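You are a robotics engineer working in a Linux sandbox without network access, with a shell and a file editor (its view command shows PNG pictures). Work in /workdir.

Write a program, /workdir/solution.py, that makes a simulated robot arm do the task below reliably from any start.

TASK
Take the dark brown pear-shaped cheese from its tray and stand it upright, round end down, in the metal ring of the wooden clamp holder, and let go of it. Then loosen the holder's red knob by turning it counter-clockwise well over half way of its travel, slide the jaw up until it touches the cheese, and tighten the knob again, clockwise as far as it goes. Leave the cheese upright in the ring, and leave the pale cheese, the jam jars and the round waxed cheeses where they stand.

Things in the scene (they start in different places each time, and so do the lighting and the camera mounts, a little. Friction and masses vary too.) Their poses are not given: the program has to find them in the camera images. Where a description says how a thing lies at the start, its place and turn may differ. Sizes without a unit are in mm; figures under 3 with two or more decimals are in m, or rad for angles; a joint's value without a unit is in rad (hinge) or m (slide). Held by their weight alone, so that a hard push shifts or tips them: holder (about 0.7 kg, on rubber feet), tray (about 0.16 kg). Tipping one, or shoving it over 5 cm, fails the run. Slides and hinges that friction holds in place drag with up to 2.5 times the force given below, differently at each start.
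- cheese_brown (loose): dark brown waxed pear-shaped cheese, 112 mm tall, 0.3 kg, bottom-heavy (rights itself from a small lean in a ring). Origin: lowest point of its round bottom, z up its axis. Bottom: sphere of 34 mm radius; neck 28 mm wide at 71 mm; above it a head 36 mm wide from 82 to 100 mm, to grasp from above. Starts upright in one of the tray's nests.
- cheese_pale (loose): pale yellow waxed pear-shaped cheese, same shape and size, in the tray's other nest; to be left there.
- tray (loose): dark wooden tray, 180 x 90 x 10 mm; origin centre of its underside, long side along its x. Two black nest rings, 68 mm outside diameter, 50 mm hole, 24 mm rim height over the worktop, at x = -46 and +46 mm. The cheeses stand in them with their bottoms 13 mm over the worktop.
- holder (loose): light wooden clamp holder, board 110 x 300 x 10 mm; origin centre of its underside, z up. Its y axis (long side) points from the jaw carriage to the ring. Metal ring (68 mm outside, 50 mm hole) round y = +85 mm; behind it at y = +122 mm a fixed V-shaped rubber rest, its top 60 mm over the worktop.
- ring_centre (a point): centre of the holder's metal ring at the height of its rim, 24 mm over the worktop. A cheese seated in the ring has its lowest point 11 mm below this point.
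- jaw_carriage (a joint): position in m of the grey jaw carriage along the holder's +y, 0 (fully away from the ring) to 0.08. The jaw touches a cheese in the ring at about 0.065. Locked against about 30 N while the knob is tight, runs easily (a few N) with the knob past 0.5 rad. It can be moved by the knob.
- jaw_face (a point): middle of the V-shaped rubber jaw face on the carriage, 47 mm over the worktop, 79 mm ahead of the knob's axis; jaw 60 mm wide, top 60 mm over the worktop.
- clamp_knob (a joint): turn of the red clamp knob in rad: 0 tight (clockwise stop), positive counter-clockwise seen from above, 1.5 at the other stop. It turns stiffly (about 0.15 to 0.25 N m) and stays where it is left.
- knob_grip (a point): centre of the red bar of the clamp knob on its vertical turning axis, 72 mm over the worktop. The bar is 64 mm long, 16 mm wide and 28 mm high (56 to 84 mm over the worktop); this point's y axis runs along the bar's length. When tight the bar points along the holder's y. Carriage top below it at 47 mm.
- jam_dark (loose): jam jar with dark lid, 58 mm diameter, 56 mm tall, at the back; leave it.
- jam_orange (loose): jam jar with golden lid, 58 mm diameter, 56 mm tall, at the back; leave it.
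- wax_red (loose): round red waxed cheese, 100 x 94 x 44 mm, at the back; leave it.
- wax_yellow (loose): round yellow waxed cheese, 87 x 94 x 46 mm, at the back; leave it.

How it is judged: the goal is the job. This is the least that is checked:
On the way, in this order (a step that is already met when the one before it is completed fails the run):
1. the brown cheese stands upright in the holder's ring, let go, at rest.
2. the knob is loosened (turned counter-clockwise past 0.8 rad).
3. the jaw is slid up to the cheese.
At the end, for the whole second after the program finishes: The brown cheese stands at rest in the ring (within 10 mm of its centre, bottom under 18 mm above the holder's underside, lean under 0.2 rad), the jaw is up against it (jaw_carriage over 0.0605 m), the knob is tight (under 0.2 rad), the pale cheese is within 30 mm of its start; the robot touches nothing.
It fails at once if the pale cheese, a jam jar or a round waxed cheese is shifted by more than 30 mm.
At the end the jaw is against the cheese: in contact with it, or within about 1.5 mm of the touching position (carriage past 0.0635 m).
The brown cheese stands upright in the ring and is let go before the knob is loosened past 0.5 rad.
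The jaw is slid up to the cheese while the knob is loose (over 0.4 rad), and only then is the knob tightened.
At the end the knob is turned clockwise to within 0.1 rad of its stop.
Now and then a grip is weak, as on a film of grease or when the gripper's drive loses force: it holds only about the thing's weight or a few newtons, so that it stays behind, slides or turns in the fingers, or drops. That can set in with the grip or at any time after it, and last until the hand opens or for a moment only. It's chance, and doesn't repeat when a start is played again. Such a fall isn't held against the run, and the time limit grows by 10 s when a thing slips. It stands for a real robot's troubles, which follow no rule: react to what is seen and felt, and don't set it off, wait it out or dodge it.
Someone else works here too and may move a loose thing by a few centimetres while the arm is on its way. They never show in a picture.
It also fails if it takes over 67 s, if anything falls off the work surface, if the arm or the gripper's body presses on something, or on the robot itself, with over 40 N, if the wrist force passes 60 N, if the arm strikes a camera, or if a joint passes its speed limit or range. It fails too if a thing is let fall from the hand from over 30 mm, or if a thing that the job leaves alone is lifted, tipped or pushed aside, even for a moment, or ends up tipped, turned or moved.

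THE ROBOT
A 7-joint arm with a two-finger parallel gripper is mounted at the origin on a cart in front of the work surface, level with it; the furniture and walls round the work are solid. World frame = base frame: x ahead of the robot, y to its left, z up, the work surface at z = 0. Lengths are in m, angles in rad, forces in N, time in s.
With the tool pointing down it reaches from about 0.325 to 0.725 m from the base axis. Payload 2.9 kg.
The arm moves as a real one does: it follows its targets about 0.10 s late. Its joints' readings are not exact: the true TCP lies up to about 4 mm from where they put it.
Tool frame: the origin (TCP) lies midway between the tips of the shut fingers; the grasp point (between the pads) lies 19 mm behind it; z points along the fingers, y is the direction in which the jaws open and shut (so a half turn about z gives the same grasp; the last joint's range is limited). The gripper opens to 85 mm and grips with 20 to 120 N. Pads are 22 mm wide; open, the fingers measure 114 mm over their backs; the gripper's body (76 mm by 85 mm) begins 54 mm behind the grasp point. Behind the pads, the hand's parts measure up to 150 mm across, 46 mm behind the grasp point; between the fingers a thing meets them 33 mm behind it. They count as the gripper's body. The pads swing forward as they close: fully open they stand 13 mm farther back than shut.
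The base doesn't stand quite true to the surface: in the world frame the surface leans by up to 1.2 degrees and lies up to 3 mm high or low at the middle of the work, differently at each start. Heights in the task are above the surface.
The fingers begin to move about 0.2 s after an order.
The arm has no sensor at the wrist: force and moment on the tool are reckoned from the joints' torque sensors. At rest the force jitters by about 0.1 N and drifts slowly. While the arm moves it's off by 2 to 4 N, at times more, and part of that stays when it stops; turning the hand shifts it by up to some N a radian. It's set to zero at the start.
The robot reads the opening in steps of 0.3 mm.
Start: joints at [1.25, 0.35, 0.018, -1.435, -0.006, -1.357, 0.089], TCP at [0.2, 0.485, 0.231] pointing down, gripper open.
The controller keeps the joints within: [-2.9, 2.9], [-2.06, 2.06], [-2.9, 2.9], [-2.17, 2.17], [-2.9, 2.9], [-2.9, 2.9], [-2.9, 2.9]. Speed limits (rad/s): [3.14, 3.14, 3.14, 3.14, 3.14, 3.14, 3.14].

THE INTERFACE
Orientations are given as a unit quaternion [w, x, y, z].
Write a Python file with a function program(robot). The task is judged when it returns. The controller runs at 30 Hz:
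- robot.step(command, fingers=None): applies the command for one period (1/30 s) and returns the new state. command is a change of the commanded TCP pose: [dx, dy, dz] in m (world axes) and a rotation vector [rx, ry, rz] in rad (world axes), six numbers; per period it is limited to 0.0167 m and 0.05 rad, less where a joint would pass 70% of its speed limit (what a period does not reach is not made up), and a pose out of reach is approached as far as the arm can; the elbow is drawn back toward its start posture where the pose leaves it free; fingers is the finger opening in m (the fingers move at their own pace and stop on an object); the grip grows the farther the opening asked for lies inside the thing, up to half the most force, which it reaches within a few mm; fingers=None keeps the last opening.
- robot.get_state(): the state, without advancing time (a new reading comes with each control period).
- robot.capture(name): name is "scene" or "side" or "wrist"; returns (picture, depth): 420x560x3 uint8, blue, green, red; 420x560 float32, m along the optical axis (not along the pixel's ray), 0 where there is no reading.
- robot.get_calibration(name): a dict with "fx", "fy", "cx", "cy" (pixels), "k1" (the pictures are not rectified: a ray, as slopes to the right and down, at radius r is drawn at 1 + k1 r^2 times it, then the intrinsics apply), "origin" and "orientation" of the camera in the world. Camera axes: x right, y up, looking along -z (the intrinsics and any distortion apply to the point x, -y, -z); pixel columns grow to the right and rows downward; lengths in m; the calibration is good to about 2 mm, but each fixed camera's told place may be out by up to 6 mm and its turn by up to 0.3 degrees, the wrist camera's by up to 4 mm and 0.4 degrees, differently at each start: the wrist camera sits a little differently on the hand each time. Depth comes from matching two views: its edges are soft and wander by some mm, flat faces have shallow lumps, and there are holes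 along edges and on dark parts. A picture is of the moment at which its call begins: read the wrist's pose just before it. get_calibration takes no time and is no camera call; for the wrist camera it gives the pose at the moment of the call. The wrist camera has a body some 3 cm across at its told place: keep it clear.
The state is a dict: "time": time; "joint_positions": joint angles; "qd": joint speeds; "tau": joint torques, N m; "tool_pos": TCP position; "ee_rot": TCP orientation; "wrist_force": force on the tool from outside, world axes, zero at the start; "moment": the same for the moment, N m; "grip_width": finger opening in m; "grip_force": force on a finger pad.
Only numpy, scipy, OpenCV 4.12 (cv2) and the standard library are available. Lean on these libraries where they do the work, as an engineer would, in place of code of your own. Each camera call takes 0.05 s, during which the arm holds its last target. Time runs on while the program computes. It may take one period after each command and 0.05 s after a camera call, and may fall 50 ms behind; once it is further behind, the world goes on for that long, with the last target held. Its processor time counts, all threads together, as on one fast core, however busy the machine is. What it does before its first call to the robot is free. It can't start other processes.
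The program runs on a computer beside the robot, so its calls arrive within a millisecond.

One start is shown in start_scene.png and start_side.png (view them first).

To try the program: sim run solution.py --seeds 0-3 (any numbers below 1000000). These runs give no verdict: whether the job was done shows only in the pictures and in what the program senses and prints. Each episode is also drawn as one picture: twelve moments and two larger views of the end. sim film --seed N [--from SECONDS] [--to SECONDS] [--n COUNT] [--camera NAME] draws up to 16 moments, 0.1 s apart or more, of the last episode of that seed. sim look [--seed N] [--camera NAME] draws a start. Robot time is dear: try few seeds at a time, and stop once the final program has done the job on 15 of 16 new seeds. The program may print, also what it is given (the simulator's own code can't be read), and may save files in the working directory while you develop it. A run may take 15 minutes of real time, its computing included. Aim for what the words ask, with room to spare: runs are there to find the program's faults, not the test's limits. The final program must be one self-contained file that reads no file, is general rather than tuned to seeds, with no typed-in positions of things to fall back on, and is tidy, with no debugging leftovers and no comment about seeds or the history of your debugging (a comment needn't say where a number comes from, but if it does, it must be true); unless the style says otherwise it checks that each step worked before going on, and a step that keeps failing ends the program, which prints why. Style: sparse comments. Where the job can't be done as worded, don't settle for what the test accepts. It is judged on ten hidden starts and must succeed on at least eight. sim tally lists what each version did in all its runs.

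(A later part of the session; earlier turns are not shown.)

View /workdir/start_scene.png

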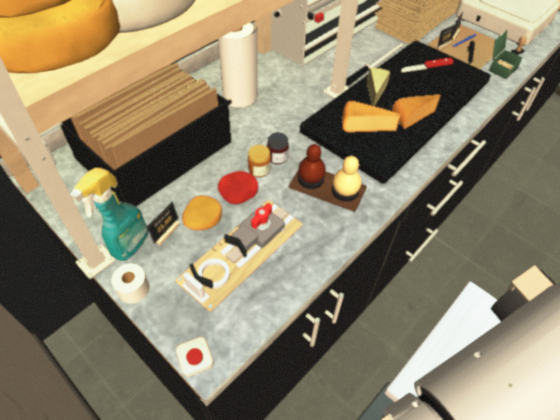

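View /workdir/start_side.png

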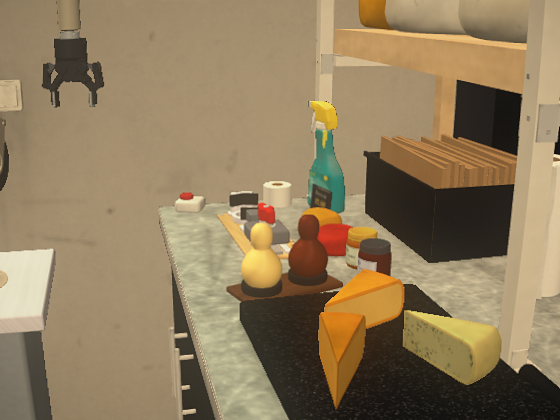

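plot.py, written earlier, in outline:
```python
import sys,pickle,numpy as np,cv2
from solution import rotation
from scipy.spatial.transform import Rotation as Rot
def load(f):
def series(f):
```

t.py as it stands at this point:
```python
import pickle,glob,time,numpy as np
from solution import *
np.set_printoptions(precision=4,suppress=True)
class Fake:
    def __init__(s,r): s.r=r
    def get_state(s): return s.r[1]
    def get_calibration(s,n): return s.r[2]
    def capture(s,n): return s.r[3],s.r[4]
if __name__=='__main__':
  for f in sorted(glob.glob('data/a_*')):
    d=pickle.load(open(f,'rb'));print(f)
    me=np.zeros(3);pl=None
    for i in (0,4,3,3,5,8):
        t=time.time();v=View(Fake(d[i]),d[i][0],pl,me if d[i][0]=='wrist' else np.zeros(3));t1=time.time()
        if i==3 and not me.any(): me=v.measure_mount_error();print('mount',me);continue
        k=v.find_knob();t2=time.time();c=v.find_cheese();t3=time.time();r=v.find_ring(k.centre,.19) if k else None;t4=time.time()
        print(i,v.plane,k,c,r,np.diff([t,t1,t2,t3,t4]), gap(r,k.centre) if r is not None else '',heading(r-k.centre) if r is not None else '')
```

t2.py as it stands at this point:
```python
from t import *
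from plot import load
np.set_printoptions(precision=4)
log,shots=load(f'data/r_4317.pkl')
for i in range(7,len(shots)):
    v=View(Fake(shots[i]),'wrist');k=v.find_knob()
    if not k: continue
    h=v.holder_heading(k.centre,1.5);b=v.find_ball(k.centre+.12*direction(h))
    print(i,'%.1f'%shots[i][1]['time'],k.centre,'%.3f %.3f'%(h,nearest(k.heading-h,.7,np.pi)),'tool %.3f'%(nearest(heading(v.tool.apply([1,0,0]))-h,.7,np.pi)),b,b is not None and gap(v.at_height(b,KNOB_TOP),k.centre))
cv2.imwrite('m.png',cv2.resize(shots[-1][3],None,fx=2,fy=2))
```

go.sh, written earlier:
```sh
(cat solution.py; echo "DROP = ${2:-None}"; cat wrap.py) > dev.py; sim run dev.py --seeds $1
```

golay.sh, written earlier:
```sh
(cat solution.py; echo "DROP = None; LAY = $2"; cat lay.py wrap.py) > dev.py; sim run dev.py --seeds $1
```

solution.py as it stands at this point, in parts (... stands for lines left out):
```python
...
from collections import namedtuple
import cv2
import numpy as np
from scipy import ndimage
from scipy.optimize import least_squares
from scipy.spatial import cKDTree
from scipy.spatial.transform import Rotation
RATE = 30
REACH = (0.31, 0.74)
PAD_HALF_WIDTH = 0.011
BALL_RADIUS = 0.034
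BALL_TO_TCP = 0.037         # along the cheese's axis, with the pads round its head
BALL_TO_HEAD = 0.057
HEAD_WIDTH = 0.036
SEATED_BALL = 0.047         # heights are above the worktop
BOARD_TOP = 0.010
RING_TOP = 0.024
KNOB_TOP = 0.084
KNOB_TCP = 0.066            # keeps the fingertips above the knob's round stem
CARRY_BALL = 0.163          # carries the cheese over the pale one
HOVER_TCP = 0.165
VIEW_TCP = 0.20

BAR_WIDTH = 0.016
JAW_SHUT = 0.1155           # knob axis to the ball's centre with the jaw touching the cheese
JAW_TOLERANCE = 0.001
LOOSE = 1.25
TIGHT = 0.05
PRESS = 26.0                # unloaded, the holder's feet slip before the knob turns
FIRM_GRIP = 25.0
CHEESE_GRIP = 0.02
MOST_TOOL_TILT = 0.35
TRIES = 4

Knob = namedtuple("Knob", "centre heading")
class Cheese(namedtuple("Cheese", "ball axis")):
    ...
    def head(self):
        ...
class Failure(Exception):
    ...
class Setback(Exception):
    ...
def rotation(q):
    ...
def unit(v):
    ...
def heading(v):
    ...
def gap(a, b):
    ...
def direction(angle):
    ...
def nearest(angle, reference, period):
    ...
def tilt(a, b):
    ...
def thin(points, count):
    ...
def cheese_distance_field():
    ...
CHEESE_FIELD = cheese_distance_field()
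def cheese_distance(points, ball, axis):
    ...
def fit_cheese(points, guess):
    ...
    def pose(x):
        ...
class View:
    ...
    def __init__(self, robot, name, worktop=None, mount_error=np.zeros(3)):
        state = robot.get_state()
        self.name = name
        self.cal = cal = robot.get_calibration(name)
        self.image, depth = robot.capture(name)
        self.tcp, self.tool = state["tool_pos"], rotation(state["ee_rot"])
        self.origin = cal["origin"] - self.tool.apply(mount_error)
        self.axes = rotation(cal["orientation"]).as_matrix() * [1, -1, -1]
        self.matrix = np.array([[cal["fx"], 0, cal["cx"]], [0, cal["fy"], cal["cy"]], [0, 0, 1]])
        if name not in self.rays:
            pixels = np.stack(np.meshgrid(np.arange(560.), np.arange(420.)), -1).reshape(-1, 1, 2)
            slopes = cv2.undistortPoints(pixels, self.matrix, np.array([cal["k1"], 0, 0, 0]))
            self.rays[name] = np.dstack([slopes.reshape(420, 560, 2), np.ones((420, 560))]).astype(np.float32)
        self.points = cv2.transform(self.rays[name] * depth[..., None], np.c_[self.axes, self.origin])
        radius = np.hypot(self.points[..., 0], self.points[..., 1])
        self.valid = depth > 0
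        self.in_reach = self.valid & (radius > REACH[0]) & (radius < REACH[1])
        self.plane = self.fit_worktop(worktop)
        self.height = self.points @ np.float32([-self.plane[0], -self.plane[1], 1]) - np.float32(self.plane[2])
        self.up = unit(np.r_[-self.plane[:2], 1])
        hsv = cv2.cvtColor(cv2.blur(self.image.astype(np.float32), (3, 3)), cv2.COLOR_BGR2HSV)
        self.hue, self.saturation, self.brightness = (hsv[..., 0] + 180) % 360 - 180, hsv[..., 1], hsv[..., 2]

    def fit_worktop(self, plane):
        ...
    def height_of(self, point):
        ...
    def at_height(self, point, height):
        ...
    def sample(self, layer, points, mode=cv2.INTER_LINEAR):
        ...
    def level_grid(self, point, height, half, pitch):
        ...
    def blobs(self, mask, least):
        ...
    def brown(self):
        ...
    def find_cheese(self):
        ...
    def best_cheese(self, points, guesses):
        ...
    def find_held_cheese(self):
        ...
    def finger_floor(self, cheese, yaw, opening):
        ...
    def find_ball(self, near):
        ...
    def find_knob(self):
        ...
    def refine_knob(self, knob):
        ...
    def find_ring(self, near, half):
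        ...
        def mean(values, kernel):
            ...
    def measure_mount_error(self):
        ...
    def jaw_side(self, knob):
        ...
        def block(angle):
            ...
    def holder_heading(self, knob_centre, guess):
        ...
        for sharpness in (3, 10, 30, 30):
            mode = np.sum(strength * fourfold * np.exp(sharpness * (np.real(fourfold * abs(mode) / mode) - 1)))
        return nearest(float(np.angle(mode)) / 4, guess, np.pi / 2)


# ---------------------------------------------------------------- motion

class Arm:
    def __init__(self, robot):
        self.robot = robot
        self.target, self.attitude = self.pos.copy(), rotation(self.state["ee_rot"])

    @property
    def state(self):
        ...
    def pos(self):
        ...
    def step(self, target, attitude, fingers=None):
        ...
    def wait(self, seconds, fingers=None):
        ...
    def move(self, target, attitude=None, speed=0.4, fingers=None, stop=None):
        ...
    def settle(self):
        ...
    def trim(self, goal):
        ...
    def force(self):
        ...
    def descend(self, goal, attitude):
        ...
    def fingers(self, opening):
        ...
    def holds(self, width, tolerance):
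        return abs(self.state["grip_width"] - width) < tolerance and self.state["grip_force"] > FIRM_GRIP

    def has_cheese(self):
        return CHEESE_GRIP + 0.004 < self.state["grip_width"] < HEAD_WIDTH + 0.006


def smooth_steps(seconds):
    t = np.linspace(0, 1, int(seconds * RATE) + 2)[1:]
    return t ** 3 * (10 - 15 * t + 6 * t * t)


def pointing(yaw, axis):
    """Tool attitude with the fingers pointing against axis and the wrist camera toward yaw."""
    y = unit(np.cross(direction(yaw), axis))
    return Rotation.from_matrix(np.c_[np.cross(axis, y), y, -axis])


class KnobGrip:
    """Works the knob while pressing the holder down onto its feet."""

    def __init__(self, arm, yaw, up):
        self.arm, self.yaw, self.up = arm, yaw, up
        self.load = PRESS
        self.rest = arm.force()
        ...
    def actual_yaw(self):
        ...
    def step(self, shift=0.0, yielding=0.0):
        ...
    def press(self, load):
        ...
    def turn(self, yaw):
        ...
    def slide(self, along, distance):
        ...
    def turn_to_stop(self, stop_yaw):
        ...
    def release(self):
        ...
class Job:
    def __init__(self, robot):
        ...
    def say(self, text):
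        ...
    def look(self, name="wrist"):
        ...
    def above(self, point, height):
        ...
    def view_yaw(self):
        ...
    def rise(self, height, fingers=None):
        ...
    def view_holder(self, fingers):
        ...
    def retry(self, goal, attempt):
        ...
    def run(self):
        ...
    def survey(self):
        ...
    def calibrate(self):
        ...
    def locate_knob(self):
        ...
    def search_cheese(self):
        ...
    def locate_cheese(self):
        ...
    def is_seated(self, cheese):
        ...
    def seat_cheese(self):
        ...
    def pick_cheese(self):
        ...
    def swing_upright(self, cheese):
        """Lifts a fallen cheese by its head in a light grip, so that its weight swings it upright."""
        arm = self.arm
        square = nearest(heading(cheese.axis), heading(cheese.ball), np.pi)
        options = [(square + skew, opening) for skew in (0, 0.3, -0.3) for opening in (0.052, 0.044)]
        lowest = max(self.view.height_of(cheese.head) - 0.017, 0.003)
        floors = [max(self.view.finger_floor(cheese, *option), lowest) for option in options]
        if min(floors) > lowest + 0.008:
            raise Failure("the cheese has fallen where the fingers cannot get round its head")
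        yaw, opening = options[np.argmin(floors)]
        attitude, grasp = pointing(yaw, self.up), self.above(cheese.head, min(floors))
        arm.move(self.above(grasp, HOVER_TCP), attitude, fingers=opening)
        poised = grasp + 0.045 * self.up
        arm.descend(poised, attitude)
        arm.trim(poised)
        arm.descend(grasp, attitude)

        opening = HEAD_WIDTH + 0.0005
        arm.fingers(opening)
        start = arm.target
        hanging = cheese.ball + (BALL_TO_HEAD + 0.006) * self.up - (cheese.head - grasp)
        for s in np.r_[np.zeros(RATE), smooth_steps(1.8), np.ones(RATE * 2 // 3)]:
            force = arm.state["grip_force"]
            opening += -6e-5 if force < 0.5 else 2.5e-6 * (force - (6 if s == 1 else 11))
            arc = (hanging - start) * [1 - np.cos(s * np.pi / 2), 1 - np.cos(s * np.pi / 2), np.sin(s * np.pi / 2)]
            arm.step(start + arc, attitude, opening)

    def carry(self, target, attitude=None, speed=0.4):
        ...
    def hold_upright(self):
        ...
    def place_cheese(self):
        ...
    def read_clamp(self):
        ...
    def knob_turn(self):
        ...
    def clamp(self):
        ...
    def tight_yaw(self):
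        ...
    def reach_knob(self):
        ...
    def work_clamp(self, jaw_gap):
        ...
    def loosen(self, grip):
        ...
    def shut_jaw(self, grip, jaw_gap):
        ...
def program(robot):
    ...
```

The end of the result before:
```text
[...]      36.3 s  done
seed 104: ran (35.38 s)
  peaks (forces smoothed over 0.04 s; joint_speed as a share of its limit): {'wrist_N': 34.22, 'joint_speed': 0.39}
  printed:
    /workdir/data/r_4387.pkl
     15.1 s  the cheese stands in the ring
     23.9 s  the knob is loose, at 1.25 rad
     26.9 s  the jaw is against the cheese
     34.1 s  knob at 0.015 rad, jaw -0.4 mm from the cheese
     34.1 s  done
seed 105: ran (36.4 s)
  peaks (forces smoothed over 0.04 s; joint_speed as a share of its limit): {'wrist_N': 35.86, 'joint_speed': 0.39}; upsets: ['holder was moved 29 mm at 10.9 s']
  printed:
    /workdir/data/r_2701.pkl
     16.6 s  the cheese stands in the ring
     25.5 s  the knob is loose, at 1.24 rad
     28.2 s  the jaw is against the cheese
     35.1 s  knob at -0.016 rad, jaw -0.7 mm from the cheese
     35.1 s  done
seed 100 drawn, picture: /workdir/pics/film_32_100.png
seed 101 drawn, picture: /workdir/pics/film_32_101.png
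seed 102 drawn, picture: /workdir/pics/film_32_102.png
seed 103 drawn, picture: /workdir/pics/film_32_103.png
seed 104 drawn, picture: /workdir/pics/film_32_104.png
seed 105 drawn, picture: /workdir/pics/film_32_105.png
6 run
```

```bash
cd /workdir; python3 - <<'E'
s=open('solution.py').read()
def rep(a,b):
    global s
    assert s.count(a)==1,a
    s=s.replace(a,b)
rep("# unloaded, the holder's feet slip before the knob turns","# without this load the holder can turn with the knob")
rep('''        for s in np.r_[np.zeros(RATE), smooth_steps(1.8), np.ones(RATE * 2 // 3)]:
            force = arm.state["grip_force"]
            opening += -6e-5 if force < 0.5 else 2.5e-6 * (force - (6 if s == 1 else 11))
            arc = (hanging - start) * [1 - np.cos(s * np.pi / 2), 1 - np.cos(s * np.pi / 2), np.sin(s * np.pi / 2)]
''','''        for s in np.r_[np.zeros(RATE), smooth_steps(1.8), np.ones(RATE * 2 // 3)]:
            force, wanted = arm.state["grip_force"], 11 if s < 1 else 6
            opening += -6e-5 if force < 0.5 else 2.5e-6 * (force - wanted)
            angle = s * np.pi / 2
            arc = (hanging - start) * [1 - np.cos(angle), 1 - np.cos(angle), np.sin(angle)]
''')
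a=s.index("def smooth_steps");b=s.index("class KnobGrip")
blk=s[a:b];s=s[:a]+s[b:]
rep("class Arm:",blk+"class Arm:")
rep("        self.name = name\n        self.cal = cal = robot.get_calibration(name)\n        self.image, depth = robot.capture(name)\n","        self.cal = cal = robot.get_calibration(name)\n        self.image, depth = robot.capture(name)\n        self.name = name\n")
open('solution.py','w').write(s)
E
sed -n '76,420p' solution.py; awk 'length>120{print FILENAME": "FNR}' solution.py; python3 - <<'E'
import glob
from plot import *
for f in sorted(glob.glob('data/r_*')):
    o,_=series(f);k=(o[:,14]>0)&(o[:,13]>30);print(f,k.sum()/30,np.percentile(o[k,14],[1,50]),np.percentile(o[k,13],[1,50]))
E
```

```text


def nearest(angle, reference, period):
    """The angle, shifted by whole periods to lie nearest the reference."""
    return angle + period * np.round((reference - angle) / period)


def tilt(a, b):
    return np.arccos(np.clip(a @ b, -1, 1))


def thin(points, count):
    return points[::max(1, len(points) // count)]


# ---------------------------------------------------------------- vision

def cheese_distance_field():
    """Distance to the cheese's outline on a 1 mm (axial, radial) grid that starts 100 mm below the ball's centre."""
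    arc = np.linspace(-np.pi / 2, 0.87, 40)
    ball = 34 * np.c_[np.sin(arc), np.cos(arc)]
    upper = [(31, 17.3), (37, 14), (42, 15), (48, 17.5), (57, 18), (66, 17), (71, 14.3), (75.5, 9), (77.5, 4), (78, 0)]
    outline = np.vstack([ball, upper])
    grid = np.stack(np.mgrid[-100:151, 0:101], -1).astype(float)
    steps = np.linspace(0, len(outline) - 1, 4000)
    dense = np.stack([np.interp(steps, np.arange(len(outline)), c) for c in outline.T], -1)
    inside = grid[..., 1] < np.interp(grid[..., 0], *outline.T, left=0, right=0)
    inside[:, 0] = (grid[:, 0, 0] > -34) & (grid[:, 0, 0] < 78)
    return cKDTree(dense).query(grid)[0] * np.where(inside, -1e-3, 1e-3)


CHEESE_FIELD = cheese_distance_field()


def cheese_distance(points, ball, axis):
    offset = points - ball
    axial = offset @ axis
    radial = np.linalg.norm(offset - axial[:, None] * axis, axis=1)
    return ndimage.map_coordinates(CHEESE_FIELD, [axial * 1e3 + 100, radial * 1e3], order=1, mode="nearest")


def fit_cheese(points, guess):
    sideways = np.linalg.svd(guess.axis[None])[2][1:]

    def pose(x):
        return Cheese(guess.ball + x[:3], unit(guess.axis + 20 * x[3:] @ sideways))

    fit = least_squares(lambda x: cheese_distance(points, *pose(x)), np.zeros(5), loss="soft_l1",
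                        f_scale=0.001, x_scale=0.01, max_nfev=25, ftol=1e-3)
    return pose(fit.x)


class View:
    """One colour and depth picture, with a world point and a height over the worktop for each pixel."""

    rays = {}

    def __init__(self, robot, name, worktop=None, mount_error=np.zeros(3)):
        state = robot.get_state()
        self.cal = cal = robot.get_calibration(name)
        self.image, depth = robot.capture(name)
        self.name = name
        self.tcp, self.tool = state["tool_pos"], rotation(state["ee_rot"])
        self.origin = cal["origin"] - self.tool.apply(mount_error)
        self.axes = rotation(cal["orientation"]).as_matrix() * [1, -1, -1]
        self.matrix = np.array([[cal["fx"], 0, cal["cx"]], [0, cal["fy"], cal["cy"]], [0, 0, 1]])
        if name not in self.rays:
            pixels = np.stack(np.meshgrid(np.arange(560.), np.arange(420.)), -1).reshape(-1, 1, 2)
            slopes = cv2.undistortPoints(pixels, self.matrix, np.array([cal["k1"], 0, 0, 0]))
            self.rays[name] = np.dstack([slopes.reshape(420, 560, 2), np.ones((420, 560))]).astype(np.float32)
        self.points = cv2.transform(self.rays[name] * depth[..., None], np.c_[self.axes, self.origin])
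        radius = np.hypot(self.points[..., 0], self.points[..., 1])
        self.valid = depth > 0
        self.in_reach = self.valid & (radius > REACH[0]) & (radius < REACH[1])
        self.plane = self.fit_worktop(worktop)
        self.height = self.points @ np.float32([-self.plane[0], -self.plane[1], 1]) - np.float32(self.plane[2])
        self.up = unit(np.r_[-self.plane[:2], 1])
        hsv = cv2.cvtColor(cv2.blur(self.image.astype(np.float32), (3, 3)), cv2.COLOR_BGR2HSV)
        self.hue, self.saturation, self.brightness = (hsv[..., 0] + 180) % 360 - 180, hsv[..., 1], hsv[..., 2]

    def fit_worktop(self, plane):
        points = self.points[::4, ::4][self.in_reach[::4, ::4]].astype(float)
        design = np.c_[points[:, :2], np.ones(len(points))]
        bands = (0.007, 0.004, 0.003, 0.002)
        if plane is None:
            plane, bands = np.zeros(3), (0.02, 0.01, 0.005, 0.004) + bands[1:]
        for band in bands:
            residual = points[:, 2] - design @ plane
            near = abs(residual) < band
            if near.sum() < 300:
                break
            plane = np.linalg.lstsq(design[near], points[near, 2], rcond=None)[0]
        return plane

    def height_of(self, point):
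        return point[2] - self.plane @ [point[0], point[1], 1]

    def at_height(self, point, height):
        """The point moved along the worktop's normal to the given height."""
        return point + self.up * (height - self.height_of(point))

    def sample(self, layer, points, mode=cv2.INTER_LINEAR):
        """A picture layer's values at a 2-D array of world points."""
        local = (points - self.origin) @ self.axes
        slopes = local[..., :2] / local[..., 2:]
        slopes *= 1 + self.cal["k1"] * (slopes ** 2).sum(-1, keepdims=True)
        pixels = slopes * np.diag(self.matrix)[:2] + self.matrix[:2, 2]
        return cv2.remap(layer, pixels.astype(np.float32), None, mode)

    def level_grid(self, point, height, half, pitch):
        ticks = np.arange(-round(half / pitch), round(half / pitch) + 1) * pitch
        x, y = np.meshgrid(ticks, ticks, indexing="ij")
        return self.at_height(point, height) + np.dstack([x, y, self.plane[0] * x + self.plane[1] * y])

    def blobs(self, mask, least):
        """Connected parts of a mask, largest first."""
        joined = cv2.morphologyEx(mask.astype(np.uint8), cv2.MORPH_CLOSE, np.ones((5, 5), np.uint8))
        _, labels, stats, _ = cv2.connectedComponentsWithStats(joined)
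        areas = stats[1:, cv2.CC_STAT_AREA]
        return [mask & (labels == i + 1) for i in np.argsort(-areas) if areas[i] >= least]

    def brown(self):
        colour = (self.hue > 8) & (self.hue < 24) & (self.saturation > 0.33) & (self.brightness < 185)
        colour = cv2.morphologyEx(colour.astype(np.uint8), cv2.MORPH_OPEN, np.ones((4, 4), np.uint8)) > 0
        return colour & self.in_reach & (self.height > 0.022)

    def find_cheese(self):
        for blob in self.blobs(self.brown() & (self.height < 0.19), 120)[:4]:
            points = thin(self.points[blob], 400).astype(float)
            if np.linalg.norm(np.ptp(points, axis=0)) < 0.07:
                continue
            top = points[points[:, 2] > np.percentile(points[:, 2], 97) - 0.004].mean(0)
            guesses = [Cheese(top - 0.076 * self.up, self.up)]
            for axis in map(direction, np.arange(6) * np.pi / 3):
                guesses.append(Cheese(points.mean(0) - 0.02 * (axis + self.up), axis))
            cheese = self.best_cheese(points, guesses)
            if cheese and self.sample(np.ones_like(self.hue), np.array([[cheese.ball, cheese.head]])).min() > 0.5:
                return cheese
        return None

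    def best_cheese(self, points, guesses):
        """The best pose that explains both the ball's and the head's points, if any."""
        best, best_share = None, 0.65
        for guess in guesses:
            ball = fit_cheese(points, guess).ball
            on_head = np.linalg.norm(points - ball, axis=1) > 0.048
            if min(on_head.sum(), (~on_head).sum()) < 12 or self.height_of(ball) < BALL_RADIUS - 0.008:
                continue
            face = points[on_head].mean(0)
            cheese = fit_cheese(points, Cheese(ball, unit(face + 0.013 * unit(face - self.origin) - ball)))
            close = abs(cheese_distance(points, *cheese)) < max(0.003, 0.006 * np.linalg.norm(ball - self.origin))
            share = min(close[on_head].mean(), close[~on_head].mean())
            if share > best_share:
                best, best_share = cheese, share
            if best_share > 0.8:
                break
        return best

    def find_held_cheese(self):
        head = self.tcp + self.tool.apply([0, 0, BALL_TO_TCP - BALL_TO_HEAD])
        points = self.points[self.brown()]
        points = points[np.linalg.norm(points - head, axis=1) < 0.11]
        if len(points) < 1000:
            return None
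        axes = [self.tool.apply([np.sin(swing), 0, -np.cos(swing)]) for swing in (0, 0.6, -0.6, 1.3, -1.3)]
        cheese = self.best_cheese(thin(points, 400).astype(float), [Cheese(head - BALL_TO_HEAD * a, a) for a in axes])
        return cheese if cheese and np.linalg.norm(cheese.head - head) < 0.03 else None

    def finger_floor(self, cheese, yaw, opening):
        """The lowest height of the TCP at which the hand clears the other things, round a fallen cheese's head."""
        hand = self.valid & (self.height > 0.135)
        near = self.valid & (self.height > 0.005) & ~ndimage.maximum_filter(hand, 15) & ~ndimage.maximum_filter(self.brown(), 9)
        near &= np.hypot(*np.moveaxis(self.points[..., :2] - cheese.head[:2], -1, 0)) < 0.09
        points, height = self.points[near], self.height[near]
        x, y = (abs((points - cheese.head) @ direction(angle)) for angle in (yaw, yaw + np.pi / 2))
        underside = np.interp(y - opening / 2, [0.011, 0.012, 0.02, 0.055], [0, 0.008, 0.035, 0.06])
        underside = np.maximum(underside, np.interp(x, [0.016, 0.024, 0.045], [0, 0.035, 0.07]))
        in_way = (x < 0.045) & (y < 0.08) & (cheese_distance(points, *cheese) > 0.007)
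        in_way &= (y > opening / 2) | (height > 0.04)
        return np.sort(np.r_[np.zeros(20), (height - underside)[in_way]])[-20]

    def find_ball(self, near):
        """Centre of the seated cheese's round bottom, from whatever part of it shows."""
        near = self.at_height(near, SEATED_BALL)
        points = self.points[self.brown() & (self.height < SEATED_BALL + 0.024)]
        points = thin(points[np.linalg.norm(points - near, axis=1) < 0.065], 400).astype(float)
        if len(points) < 200:
            return None
        fit = least_squares(lambda ball: np.linalg.norm(points - ball, axis=1) - BALL_RADIUS, near,
                            loss="soft_l1", f_scale=0.0005, x_scale=0.01)
        return fit.x if np.mean(abs(fit.fun) < 0.002) > 0.6 else None

    def find_knob(self):
        red = (abs(self.hue) < 10) & (self.saturation > 0.4)
        for blob in self.blobs(self.in_reach & red & (abs(self.height - KNOB_TOP + 0.002) < 0.008), 30):
            points = self.points[blob].astype(float)
            _, sides, _ = cv2.minAreaRect(points[:, :2].astype(np.float32) * 1e3)
            if 45 < max(sides) < 90 and min(sides) < 45:
                points = points[self.height[blob] > np.percentile(self.height[blob], 80) - 0.003]
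                centre = points.mean(0)
                along = np.linalg.svd(points[:, :2] - centre[:2], full_matrices=False)[2][0]
                return self.refine_knob(Knob(self.at_height(centre, KNOB_TOP), heading(along)))
        return None

    def refine_knob(self, knob):
        """Centres the knob on the grey cap that marks its axis."""
        grid = self.level_grid(knob.centre, KNOB_TOP + 0.001, 0.016, 0.0004)
        image = self.sample(self.image, grid).astype(np.float32)
        grey = image[..., 1] / (image[..., 2] + 1) > 0.6
        labels, count = ndimage.label(grey)
        for label in set(range(1, count + 1)) - set(np.r_[labels[0], labels[-1], labels[:, 0], labels[:, -1]]):
            if np.sum(labels == label) > 200:
                return Knob(self.at_height(grid[labels == label].mean(0), KNOB_TOP), knob.heading)
        return knob

    def find_ring(self, near, half):
        """Centre of the empty ring's rim, searched for within half of near; parts of it may be hidden."""
        pitch = 0.001
        grid = self.level_grid(near, RING_TOP, half + 0.04, pitch)
        height = self.sample(np.where(self.valid, self.height, np.float32(0)), grid, cv2.INTER_NEAREST)
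        seen = ((height != 0) & (height < 0.07)).astype(np.float32)
        raised = np.where(height < RING_TOP + 0.008, np.clip((height - BOARD_TOP) / (RING_TOP - BOARD_TOP), -1, 1), -0.3)
        radius = np.hypot(*np.mgrid[-40:41, -40:41]) * pitch
        rim = (radius > 0.025) & (radius < 0.034)

        def mean(values, kernel):
            kernel = (kernel / kernel.sum()).astype(np.float32)
            share = cv2.filter2D(seen, -1, kernel, borderType=cv2.BORDER_CONSTANT)
            total = cv2.filter2D(values.astype(np.float32) * seen, -1, kernel, borderType=cv2.BORDER_CONSTANT)
            return total / np.maximum(share, 0.4)

        score = mean(raised, rim) - mean(abs(raised), (radius > 0.010) & (radius < 0.024))
        best = np.unravel_index(score.argmax(), score.shape)
        if score[best] < 0.45:
            return None
        return grid[score > score[best] - 0.03].mean(0)

    def measure_mount_error(self):
        """Where this wrist picture puts the shut fingertips, less where they are, in the tool frame."""
        local = self.tool.inv().apply(self.points[self.valid] - self.tcp)
        pads = local[(abs(local[:, 0] - PAD_HALF_WIDTH) < 0.008) & (abs(local[:, 1]) < 0.012)
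                     & (abs(local[:, 2] + 0.02) < 0.01)]
        if len(pads) < 200:
            raise Setback("the wrist camera does not see the fingertips")
        side = np.percentile(pads[:, 0], 70)
        y, z = np.meshgrid(np.arange(-0.01, 0.01, 0.0001), np.linspace(-0.028, -0.014, 30))
        grid = self.tcp + np.dstack([np.full_like(y, side), y, z]) @ self.tool.as_matrix().T
        profile = self.sample(self.image, grid).mean((0, 2))
        seam = np.correlate(profile, np.r_[np.ones(20), -np.ones(40), np.ones(20)], "valid").argmax() + 40
        return np.array([side - PAD_HALF_WIDTH, y[0, seam], 0])

    def jaw_side(self, knob):
        """Heading along the tight knob's bar that leads to the jaw's block."""
        points = self.points[self.valid & (abs(self.height - 0.059) < 0.007)]

        def block(angle):
            return np.sum(np.linalg.norm((points - knob.centre - 0.055 * direction(angle))[:, :2], axis=1) < 0.018)

        return max(knob.heading, knob.heading + np.pi, key=block)

    def holder_heading(self, knob_centre, guess):
        """Heading of the holder's long side, from the straight edges of its board and rails."""
        grid = self.level_grid(knob_centre, BOARD_TOP, 0.13, 0.001)
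        height = self.sample(self.height, grid, cv2.INTER_NEAREST)
        valid = self.sample(self.valid.astype(np.uint8), grid, cv2.INTER_NEAREST) > 0
        usable = ndimage.minimum_filter(ndimage.maximum_filter(valid, 3), 9)
        usable &= ~ndimage.maximum_filter(valid & (height > 0.02), 9)
        usable &= abs((grid - knob_centre) @ direction(guess + np.pi / 2)) < 0.07
        usable &= (grid - knob_centre) @ direction(guess) > -0.05
        image = self.sample(self.image, grid).astype(np.float32)
        dx, dy = (ndimage.gaussian_filter(image, (1.5, 1.5, 0), order)[usable] for order in ((1, 0, 0), (0, 1, 0)))
        edges = ((dx + 1j * dy) ** 2).sum(-1)
        strength, fourfold = np.sqrt(abs(edges)), np.exp(2j * np.angle(edges))
        strength[strength < np.percentile(strength, 80)] = 0
        mode = np.sum(strength * fourfold)
        for sharpness in (3, 10, 30, 30):
            mode = np.sum(strength * fourfold * np.exp(sharpness * (np.real(fourfold * abs(mode) / mode) - 1)))
        return nearest(float(np.angle(mode)) / 4, guess, np.pi / 2)


# ---------------------------------------------------------------- motion

def smooth_steps(seconds):
    t = np.linspace(0, 1, int(seconds * RATE) + 2)[1:]
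    return t ** 3 * (10 - 15 * t + 6 * t * t)


def pointing(yaw, axis):
    """Tool attitude with the fingers pointing against axis and the wrist camera toward yaw."""
    y = unit(np.cross(direction(yaw), axis))
    return Rotation.from_matrix(np.c_[np.cross(axis, y), y, -axis])


class Arm:
    def __init__(self, robot):
        self.robot = robot
        self.target, self.attitude = self.pos.copy(), rotation(self.state["ee_rot"])

    @property
    def state(self):
        return self.robot.get_state()

    @property
    def pos(self):
        return self.state["tool_pos"]

    def step(self, target, attitude, fingers=None):
        command = np.r_[target - self.target, (attitude * self.attitude.inv()).as_rotvec()]
        self.target, self.attitude = np.array(target), attitude
        return self.robot.step(command, fingers)

    def wait(self, seconds, fingers=None):
        return [self.robot.step(np.zeros(6), fingers) for _ in range(max(1, round(seconds * RATE)))]

    def move(self, target, attitude=None, speed=0.4, fingers=None, stop=None):
        """A smooth straight move with the given peak speed; returns False if stop(state) cut it short."""
        start, first = self.target, self.attitude
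        shift = target - start
        turn = np.zeros(3) if attitude is None else (attitude * first.inv()).as_rotvec()
        length = np.linalg.norm(shift)
        seconds = max(1.875 * length / speed, 1.35 * np.linalg.norm(turn), 2.6 * np.sqrt(length), 0.2)
        for s in smooth_steps(seconds):
            state = self.step(start + s * shift, Rotation.from_rotvec(s * turn) * first, fingers)
            if stop and stop(state):
                return False
        return True

    def settle(self):
        """Waits for rest, and takes the pose reached as the commanded one, so that later moves make up the error."""
        recent = [s["tool_pos"] for s in self.wait(0.27)]
        for _ in range(RATE // 2):
            if np.ptp(recent[-7:], axis=0).max() < 0.001:
                break
            recent.append(self.wait(0)[0]["tool_pos"])
        self.target, self.attitude = self.pos.copy(), rotation(self.state["ee_rot"])

    def trim(self, goal):
        attitude = self.attitude
        self.settle()
        if gap(goal, self.pos) > 0.0012 or abs(goal[2] - self.pos[2]) > 0.003:
            self.move(goal, attitude)
            self.settle()

    def force(self):
        return np.mean([s["wrist_force"] for s in self.wait(0.1)], axis=0)
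solution.py: 247
solution.py: 297
data/r_1856.pkl 6.733333333333333 [59.66 60.03] [34.24 34.24]
data/r_2701.pkl 6.933333333333334 [59.42 60.01] [33.6 33.6]
data/r_3527.pkl 7.333333333333333 [59.41 59.99] [33.92 33.92]
data/r_4387.pkl 6.166666666666667 [59.51 59.96] [33.92 33.92]
data/r_5228.pkl 6.433333333333334 [59.4  59.92] [33.6 33.6]
data/r_9744.pkl 6.833333333333333 [59.42 59.93] [33.6 33.6]
```

```bash
cd /workdir; python3 - <<'E'
s=open('solution.py').read()
def rep(a,b):
    global s
    assert s.count(a)==1,a
    s=s.replace(a,b)
rep('''        near = self.valid & (self.height > 0.005) & ~ndimage.maximum_filter(hand, 15) & ~ndimage.maximum_filter(self.brown(), 9)
''','''        smeared = ndimage.maximum_filter(hand, 15) | ndimage.maximum_filter(self.brown(), 9)
        near = self.valid & (self.height > 0.005) & ~smeared
''')
rep('''        raised = np.where(height < RING_TOP + 0.008, np.clip((height - BOARD_TOP) / (RING_TOP - BOARD_TOP), -1, 1), -0.3)
''','''        raised = np.clip((height - BOARD_TOP) / (RING_TOP - BOARD_TOP), -1, 1)
        raised[height > RING_TOP + 0.008] = -0.3
''')
open('solution.py','w').write(s)
E
cat > t2.py <<'E'
from t import *
from plot import load
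np.set_printoptions(precision=2)
S=[load(f)[1] for f in sorted(glob.glob('data/r_*'))]
for shots in S:
  for i in (0,8):
    v=View(Fake(shots[i]),shots[i][0]);k=v.find_knob();c=v.find_cheese()
    P=v.points.reshape(-1,3);m=((abs(cheese_distance(P,*c))<.003)&(v.height.ravel()>.04)).reshape(420,560)&v.valid
    n=(np.linalg.norm(v.points-k.centre,axis=2)<.03)&(v.height>.078)
    p=lambda a,m:np.percentile(a[m],[20,50,80])
    print(shots[i][0],'cheese',p(v.hue,m),p(v.saturation,m),p(v.brightness,m),'knob',p(v.hue,n),p(v.saturation,n))
E
python3 t2.py; sim run solution.py --seeds 200-207
```

```text
scene cheese [13.13 13.68 14.87] [0.74 0.77 0.79] [ 77.22  96.22 117.07] knob [1.97 2.25 4.68] [0.59 0.78 0.8 ]
wrist cheese [13.51 14.   14.73] [0.8  0.82 0.83] [59.33 75.78 91.44] knob [1.86 2.02 2.27] [0.8  0.83 0.84]
scene cheese [10.52 11.28 11.91] [0.56 0.66 0.7 ] [ 80.44 110.   123.56] knob [1.8  2.75 3.16] [0.57 0.7  0.72]
seed 200: ran (36.28 s)
  peaks (forces smoothed over 0.04 s; joint_speed as a share of its limit): {'wrist_N': 38.67, 'joint_speed': 0.38}
  printed:
     16.0 s  the cheese stands in the ring
     25.1 s  the knob is loose, at 1.25 rad
     27.8 s  the jaw is against the cheese
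     35.0 s  knob at 0.002 rad, jaw -0.3 mm from the cheese
     35.0 s  done
seed 201: ran (35.88 s)
  peaks (forces smoothed over 0.04 s; joint_speed as a share of its limit): {'wrist_N': 35.83, 'joint_speed': 0.38}
  printed:
     15.6 s  the cheese stands in the ring
     24.6 s  the knob is loose, at 1.24 rad
     27.6 s  the jaw is against the cheese
     34.6 s  knob at -0.000 rad, jaw -0.1 mm from the cheese
     34.6 s  done
seed 202: ran (35.55 s)
  peaks (forces smoothed over 0.04 s; joint_speed as a share of its limit): {'wrist_N': 34.62, 'joint_speed': 0.39}
  printed:
     15.2 s  the cheese stands in the ring
     24.1 s  the knob is loose, at 1.25 rad
     27.1 s  the jaw is against the cheese
     34.2 s  knob at -0.006 rad, jaw -1.0 mm from the cheese
     34.2 s  done
seed 203: ran (43.82 s)
  peaks (forces smoothed over 0.04 s; joint_speed as a share of its limit): {'wrist_N': 35.97, 'joint_speed': 0.38}; upsets: ['holder was moved 23 mm at 16.3 s']
  printed:
      9.0 s  could not stand the cheese in the ring: the cheese slipped from the fingers
     23.4 s  the cheese stands in the ring
     32.4 s  the knob is loose, at 1.25 rad
     35.5 s  the jaw is against the cheese
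     42.5 s  knob at -0.006 rad, jaw -0.7 mm from the cheese
     42.5 s  done
seed 204: ran (36.15 s)
  peaks (forces smoothed over 0.04 s; joint_speed as a share of its limit): {'wrist_N': 37.17, 'joint_speed': 0.39}
  printed:
     16.3 s  the cheese stands in the ring
     25.1 s  the knob is loose, at 1.26 rad
     27.7 s  the jaw is against the cheese
     34.9 s  knob at 0.002 rad, jaw -0.6 mm from the cheese
     34.9 s  done
seed 205: ran (37.04 s, 0.09 s of it while the program computed)
  peaks (forces smoothed over 0.04 s; joint_speed as a share of its limit): {'wrist_N': 36.11, 'joint_speed': 0.38}; upsets: ['holder was moved 21 mm at 2.0 s']
  printed:
     16.7 s  the cheese stands in the ring
     25.8 s  the knob is loose, at 1.25 rad
     28.7 s  the jaw is against the cheese
     35.7 s  knob at -0.003 rad, jaw -0.5 mm from the cheese
     35.7 s  done
seed 206: ran (38.1 s)
  peaks (forces smoothed over 0.04 s; joint_speed as a share of its limit): {'wrist_N': 36.88, 'joint_speed': 0.39}; upsets: ['holder was moved 22 mm at 11.8 s']
  printed:
     17.7 s  the cheese stands in the ring
     26.8 s  the knob is loose, at 1.26 rad
     29.8 s  the jaw is against the cheese
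     36.8 s  knob at 0.004 rad, jaw -0.8 mm from the cheese
     36.8 s  done
seed 207: ran (36.45 s)
  peaks (forces smoothed over 0.04 s; joint_speed as a share of its limit): {'wrist_N': 36.0, 'joint_speed': 0.38}; upsets: ['holder was moved 16 mm at 1.5 s']
  printed:
     16.0 s  the cheese stands in the ring
     25.3 s  the knob is loose, at 1.24 rad
     28.0 s  the jaw is against the cheese
     35.1 s  knob at 0.002 rad, jaw -0.1 mm from the cheese
     35.1 s  done
seed 200 drawn, picture: /workdir/pics/film_40_200.png
seed 201 drawn, picture: /workdir/pics/film_40_201.png
seed 202 drawn, picture: /workdir/pics/film_40_202.png
seed 203 drawn, picture: /workdir/pics/film_40_203.png
seed 204 drawn, picture: /workdir/pics/film_40_204.png
seed 205 drawn, picture: /workdir/pics/film_40_205.png
seed 206 drawn, picture: /workdir/pics/film_40_206.png
seed 207 drawn, picture: /workdir/pics/film_40_207.png
8 run
Traceback (most recent call last):
  File "/workdir/t2.py", line 9, in <module>
    n=(np.linalg.norm(v.points-k.centre,axis=2)<.03)&(v.height>.078)
                               ^^^^^^^^
AttributeError: 'NoneType' object has no attribute 'centre'
```

```bash
cd /workdir; sed -i 's/for i in (0,8)/for i in (0,-1)/' t2.py; python3 t2.py; sim film --seed 203 --from 6.6 --to 10 --n 12 --camera side
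```

View /workdir/pics/film_40_203.png

```text
scene cheese [13.13 13.68 14.87] [0.74 0.77 0.79] [ 77.22  96.22 117.07] knob [1.97 2.25 4.68] [0.59 0.78 0.8 ]
wrist cheese [13.52 13.99 14.67] [0.8  0.82 0.83] [62.22 79.11 92.33] knob [1.88 2.05 2.41] [0.78 0.82 0.84]
scene cheese [10.52 11.28 11.91] [0.56 0.66 0.7 ] [ 80.44 110.   123.56] knob [1.8  2.75 3.16] [0.57 0.7  0.72]
wrist cheese [13.35 13.82 14.32] [0.83 0.85 0.87] [61.44 75.78 88.11] knob [2.24 3.15 3.96] [0.71 0.78 0.82]
scene cheese [12.76 13.36 14.05] [0.78 0.81 0.82] [ 67.64  94.33 111.58] knob [1.57 2.09 2.33] [0.57 0.78 0.8 ]
wrist cheese [11.1  13.26 15.31] [0.54 0.61 0.66] [65.78 76.67 87.78] knob [2.14 2.43 2.7 ] [0.68 0.73 0.74]
scene cheese [13.19 13.66 14.84] [0.74 0.78 0.79] [ 74.33  95.39 107.  ] knob [2.18 2.67 5.67] [0.61 0.76 0.79]
wrist cheese [14.34 15.3  16.54] [0.66 0.71 0.74] [67.33 75.11 81.11] knob [3.24 3.48 4.37] [0.7  0.75 0.76]
scene cheese [12.76 13.38 14.31] [0.77 0.8  0.82] [ 60.47  85.56 102.84] knob [1.72 2.07 2.25] [0.52 0.76 0.8 ]
wrist cheese [13.34 13.75 14.21] [0.82 0.84 0.85] [68.44 84.89 97.  ] knob [1.74 2.1  2.48] [0.79 0.82 0.84]
scene cheese [12.54 13.03 13.75] [0.78 0.8  0.82] [ 66.62  94.33 113.44] knob [2.33 2.52 2.85] [0.6  0.77 0.8 ]
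wrist cheese [12.   12.96 14.04] [0.62 0.68 0.72] [59.33 71.44 82.22] knob [2.37 2.65 2.95] [0.74 0.77 0.78]
picture: /workdir/pics/part_1_203.png
```

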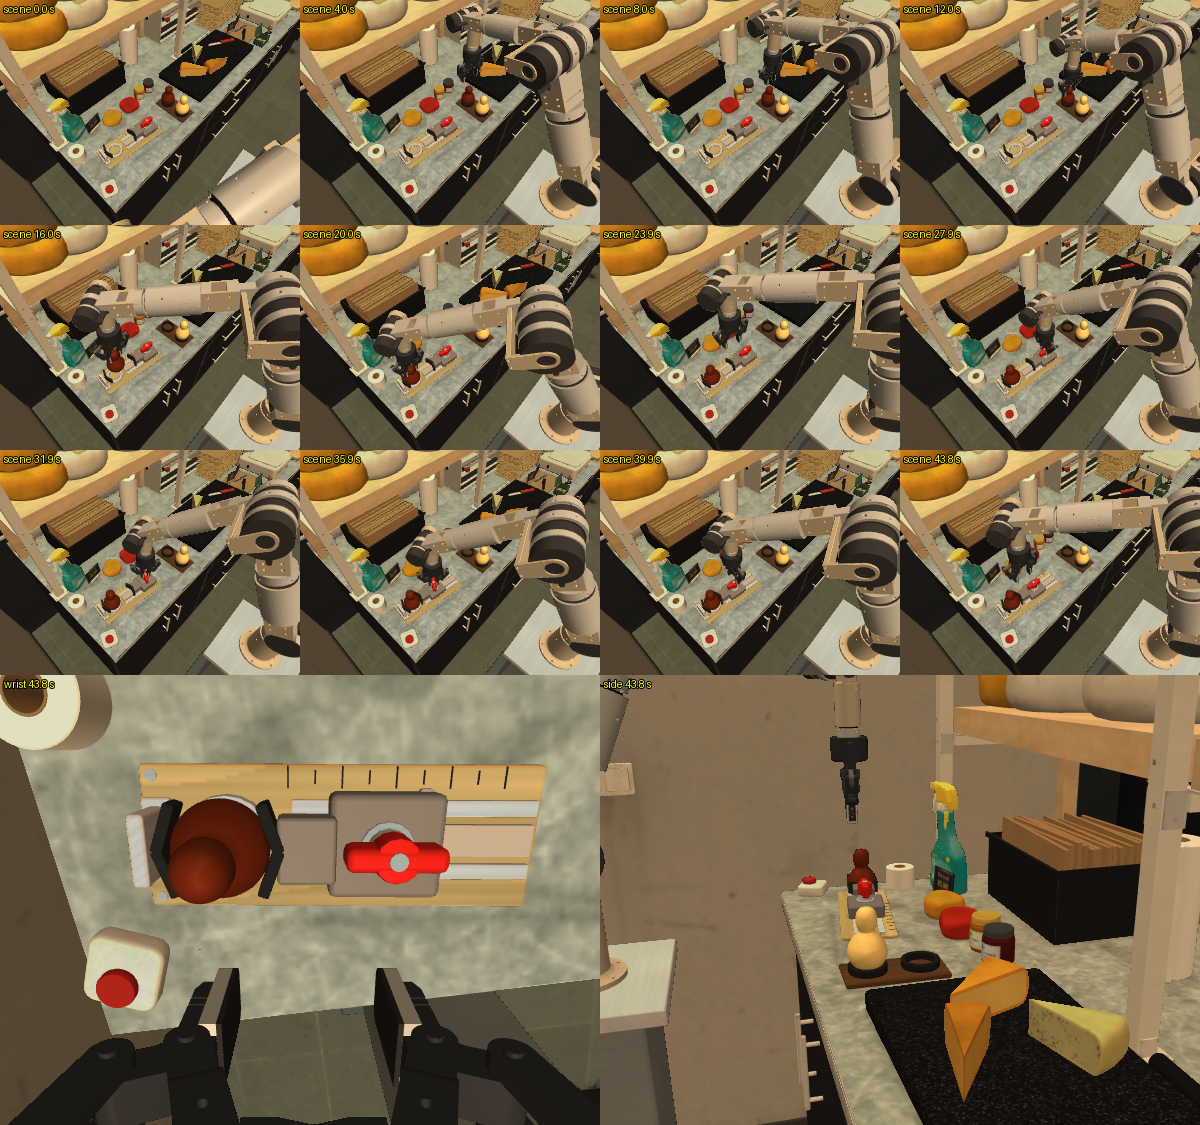

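```bash
cd /workdir; sim run solution.py --seeds 208-215; sim tally | tail -20
```

```text
seed 208: ran (35.98 s)
  peaks (forces smoothed over 0.04 s; joint_speed as a share of its limit): {'wrist_N': 37.76, 'joint_speed': 0.38}
  printed:
     15.2 s  the cheese stands in the ring
     24.5 s  the knob is loose, at 1.24 rad
     27.6 s  the jaw is against the cheese
     34.7 s  knob at -0.004 rad, jaw -0.4 mm from the cheese
     34.7 s  done
seed 209: ran (37.22 s)
  peaks (forces smoothed over 0.04 s; joint_speed as a share of its limit): {'wrist_N': 36.21, 'joint_speed': 0.38}
  printed:
     16.5 s  the cheese stands in the ring
     25.7 s  the knob is loose, at 1.25 rad
     28.8 s  the jaw is against the cheese
     35.9 s  knob at 0.007 rad, jaw 0.2 mm from the cheese
     35.9 s  done
seed 210: ran (36.48 s)
  peaks (forces smoothed over 0.04 s; joint_speed as a share of its limit): {'wrist_N': 36.24, 'joint_speed': 0.38}; upsets: ['holder was moved 23 mm at 1.9 s']
  printed:
     16.4 s  the cheese stands in the ring
     25.2 s  the knob is loose, at 1.26 rad
     28.1 s  the jaw is against the cheese
     35.2 s  knob at -0.005 rad, jaw -0.6 mm from the cheese
     35.2 s  done
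seed 211: ran (34.55 s)
  peaks (forces smoothed over 0.04 s; joint_speed as a share of its limit): {'wrist_N': 39.11, 'joint_speed': 0.38}; upsets: ['holder was moved 22 mm at 8.7 s']
  printed:
     15.0 s  the cheese stands in the ring
     23.8 s  the knob is loose, at 1.25 rad
     26.2 s  the jaw is against the cheese
     33.2 s  knob at -0.014 rad, jaw -0.6 mm from the cheese
     33.2 s  done
seed 212: ran (36.26 s, 0.07 s of it while the program computed)
  peaks (forces smoothed over 0.04 s; joint_speed as a share of its limit): {'wrist_N': 33.89, 'joint_speed': 0.39}
  printed:
     16.3 s  the cheese stands in the ring
     25.4 s  the knob is loose, at 1.26 rad
     27.8 s  the jaw is against the cheese
     35.0 s  knob at 0.003 rad, jaw -0.7 mm from the cheese
     35.0 s  done
seed 213: ran (37.25 s)
  peaks (forces smoothed over 0.04 s; joint_speed as a share of its limit): {'wrist_N': 37.14, 'joint_speed': 0.38}
  printed:
     16.9 s  the cheese stands in the ring
     25.9 s  the knob is loose, at 1.24 rad
     28.9 s  the jaw is against the cheese
     36.0 s  knob at -0.010 rad, jaw -0.9 mm from the cheese
     36.0 s  done
seed 214: ran (36.65 s)
  peaks (forces smoothed over 0.04 s; joint_speed as a share of its limit): {'wrist_N': 32.76, 'joint_speed': 0.39}; upsets: ['holder was moved 24 mm at 1.6 s']
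  printed:
     16.2 s  the cheese stands in the ring
     25.2 s  the knob is loose, at 1.24 rad
     28.3 s  the jaw is against the cheese
     35.4 s  knob at -0.005 rad, jaw -0.7 mm from the cheese
     35.4 s  done
seed 215: ran (36.8 s, 0.08 s of it while the program computed)
  peaks (forces smoothed over 0.04 s; joint_speed as a share of its limit): {'wrist_N': 36.86, 'joint_speed': 0.39}; upsets: ['holder was moved 25 mm at 1.7 s']
  printed:
     16.3 s  the cheese stands in the ring
     25.2 s  the knob is loose, at 1.26 rad
     28.4 s  the jaw is against the cheese
     35.5 s  knob at 0.012 rad, jaw -0.6 mm from the cheese
     35.5 s  done
seed 208 drawn, picture: /workdir/pics/film_48_208.png
seed 209 drawn, picture: /workdir/pics/film_48_209.png
seed 210 drawn, picture: /workdir/pics/film_48_210.png
seed 211 drawn, picture: /workdir/pics/film_48_211.png
seed 212 drawn, picture: /workdir/pics/film_48_212.png
seed 213 drawn, picture: /workdir/pics/film_48_213.png
seed 214 drawn, picture: /workdir/pics/film_48_214.png
seed 215 drawn, picture: /workdir/pics/film_48_215.png
8 run
versions 1-6: 16 runs
version 7, dev.py: 1 runs, on seeds 4; peak wrist force 19 N, highest fall 92 mm, largest shift of a thing to be left alone 48 mm
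version 8, dev.py: 1 runs, on seeds 4; peak wrist force 16 N, highest fall 84 mm, largest shift of a thing to be left alone 43 mm
version 9, dev.py: 1 runs, on seeds 5; peak wrist force 4 N, highest fall 620 mm, largest shift of a thing to be left alone 0 mm
version 10, dev.py: 1 runs, on seeds 1; peak wrist force 4 N, highest fall 0 mm, largest shift of a thing to be left alone 0 mm
version 11, dev.py: 1 runs, on seeds 1; peak wrist force 10 N, highest fall 1 mm, largest shift of a thing to be left alone 0 mm
version 12, dev.py: 1 runs, on seeds 1; peak wrist force 4 N, highest fall 1 mm, largest shift of a thing to be left alone 0 mm
version 13, dev.py: 1 runs, on seeds 1; peak wrist force 6 N, highest fall 1 mm, largest shift of a thing to be left alone 0 mm
version 14, dev.py: 1 runs, on seeds 1; peak wrist force 41 N, highest fall 1 mm, largest shift of a thing to be left alone 0 mm
version 15, dev.py: 1 runs, on seeds 4; peak wrist force 36 N, highest fall 0 mm, largest shift of a thing to be left alone 0 mm
version 16, dev.py: 1 runs, on seeds 6; peak wrist force 33 N, highest fall 0 mm, largest shift of a thing to be left alone 0 mm
version 17, dev.py: 6 runs, on seeds 100-105; peak wrist force 37 N, highest fall 0 mm, largest shift of a thing to be left alone 0 mm
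version 18, solution.py as it stands: 16 runs, on seeds 200-215; peak wrist force 39 N, highest fall 0 mm, largest shift of a thing to be left alone 1 mm
```

```bash
cd /workdir; python3 - <<'E'
import cv2,numpy as np,glob
ims=[cv2.resize(cv2.imread(glob.glob(f'pics/film_*_{s}.png')[0])[730:1030,40:1100],None,fx=.5,fy=.5,interpolation=cv2.INTER_AREA) if 0 else
     (lambda a:np.hstack([cv2.resize(a[730:940,100:570],(282,126)),cv2.resize(a[830:1010,760:1040],(196,126))]))(cv2.imread(glob.glob(f'pics/film_*_{s}.png')[0])) for s in range(200,216)]
cv2.imwrite('m.png',cv2.resize(np.vstack([np.hstack(ims[i:i+2]) for i in range(0,16,2)]),None,fx=1.5,fy=1.5))
E
rm -rf dev.py wrap.py lay.py go.sh golay.sh an.py t.py t2.py t3.py probe.py plot.py shots.py util.py m2.png p_*.pkl data __pycache__; ls; grep -n -i "seed\|open(\|debug" solution.py
```

View /workdir/m.png

```text
m.png
pics
solution.py
start_scene.png
start_side.png
```

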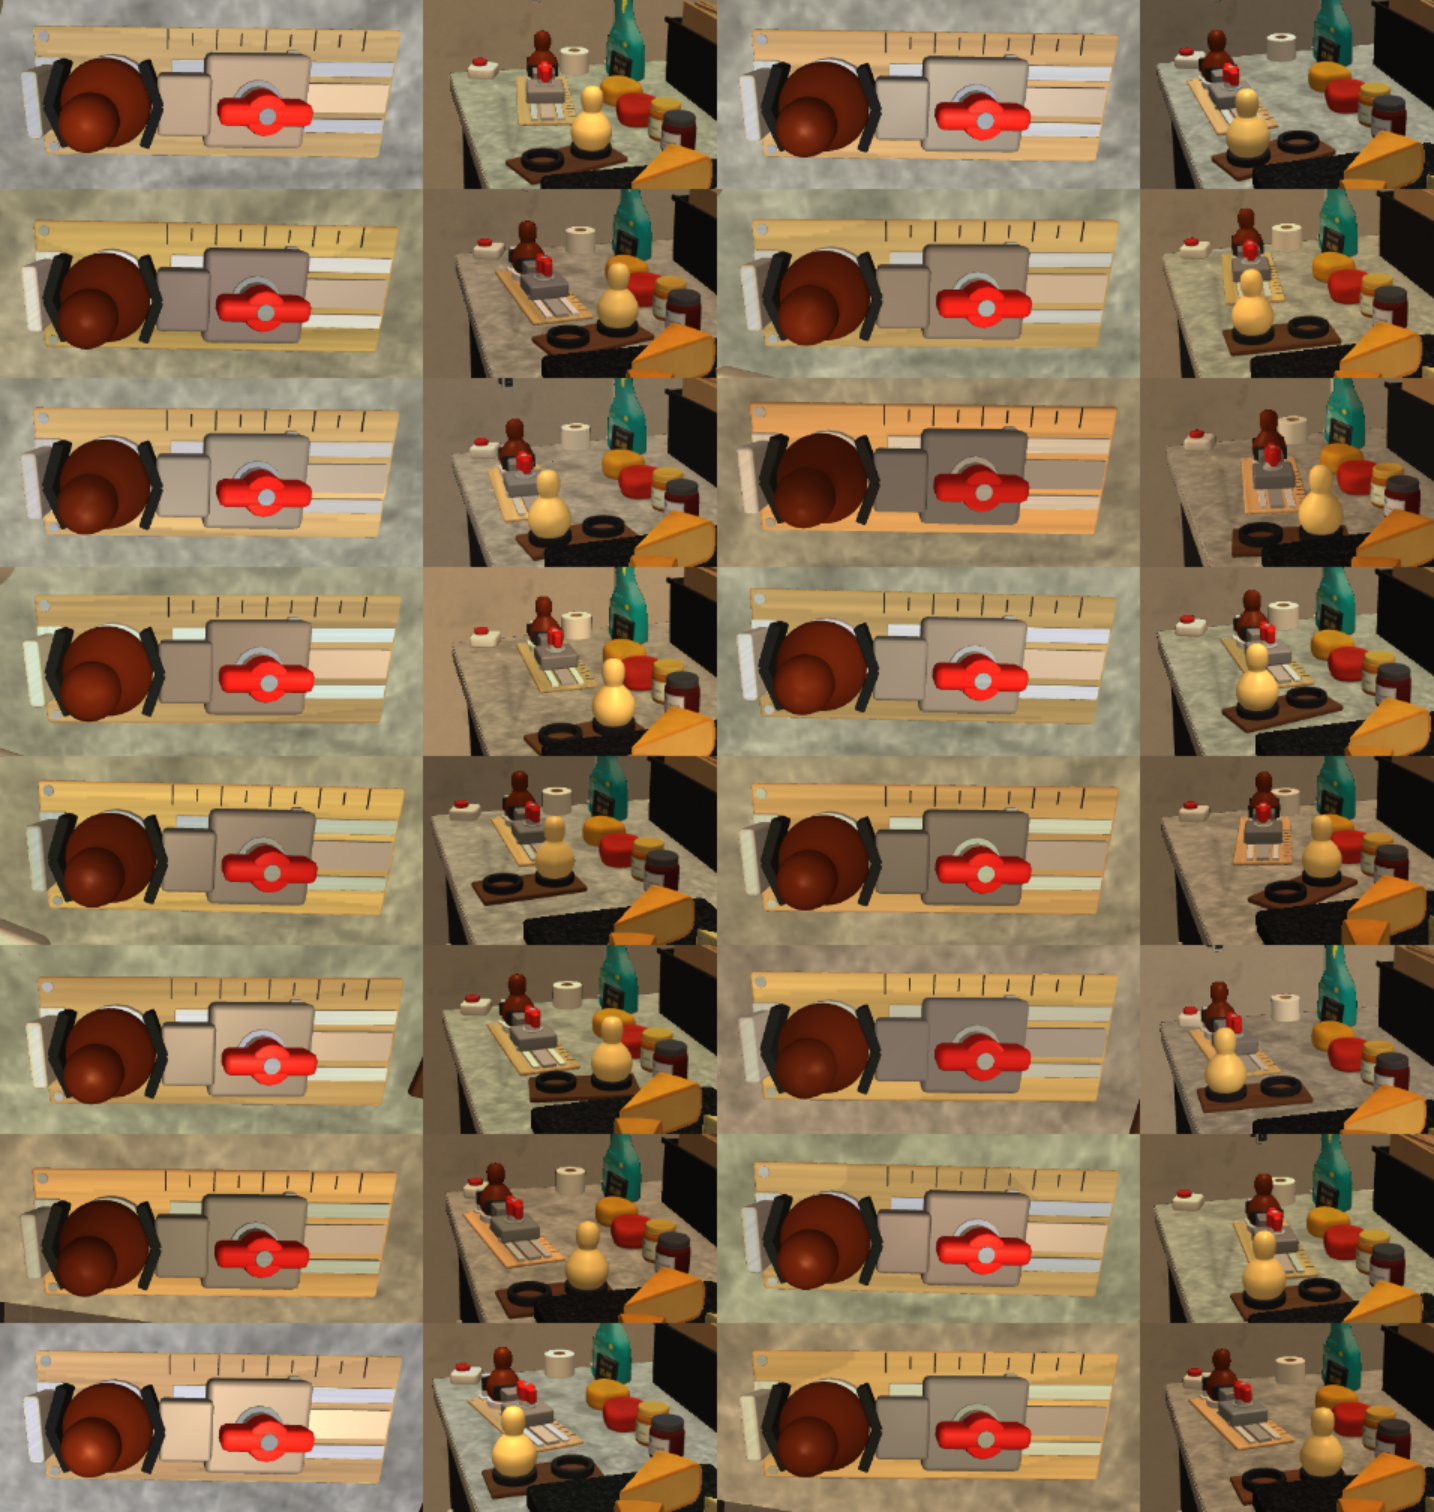

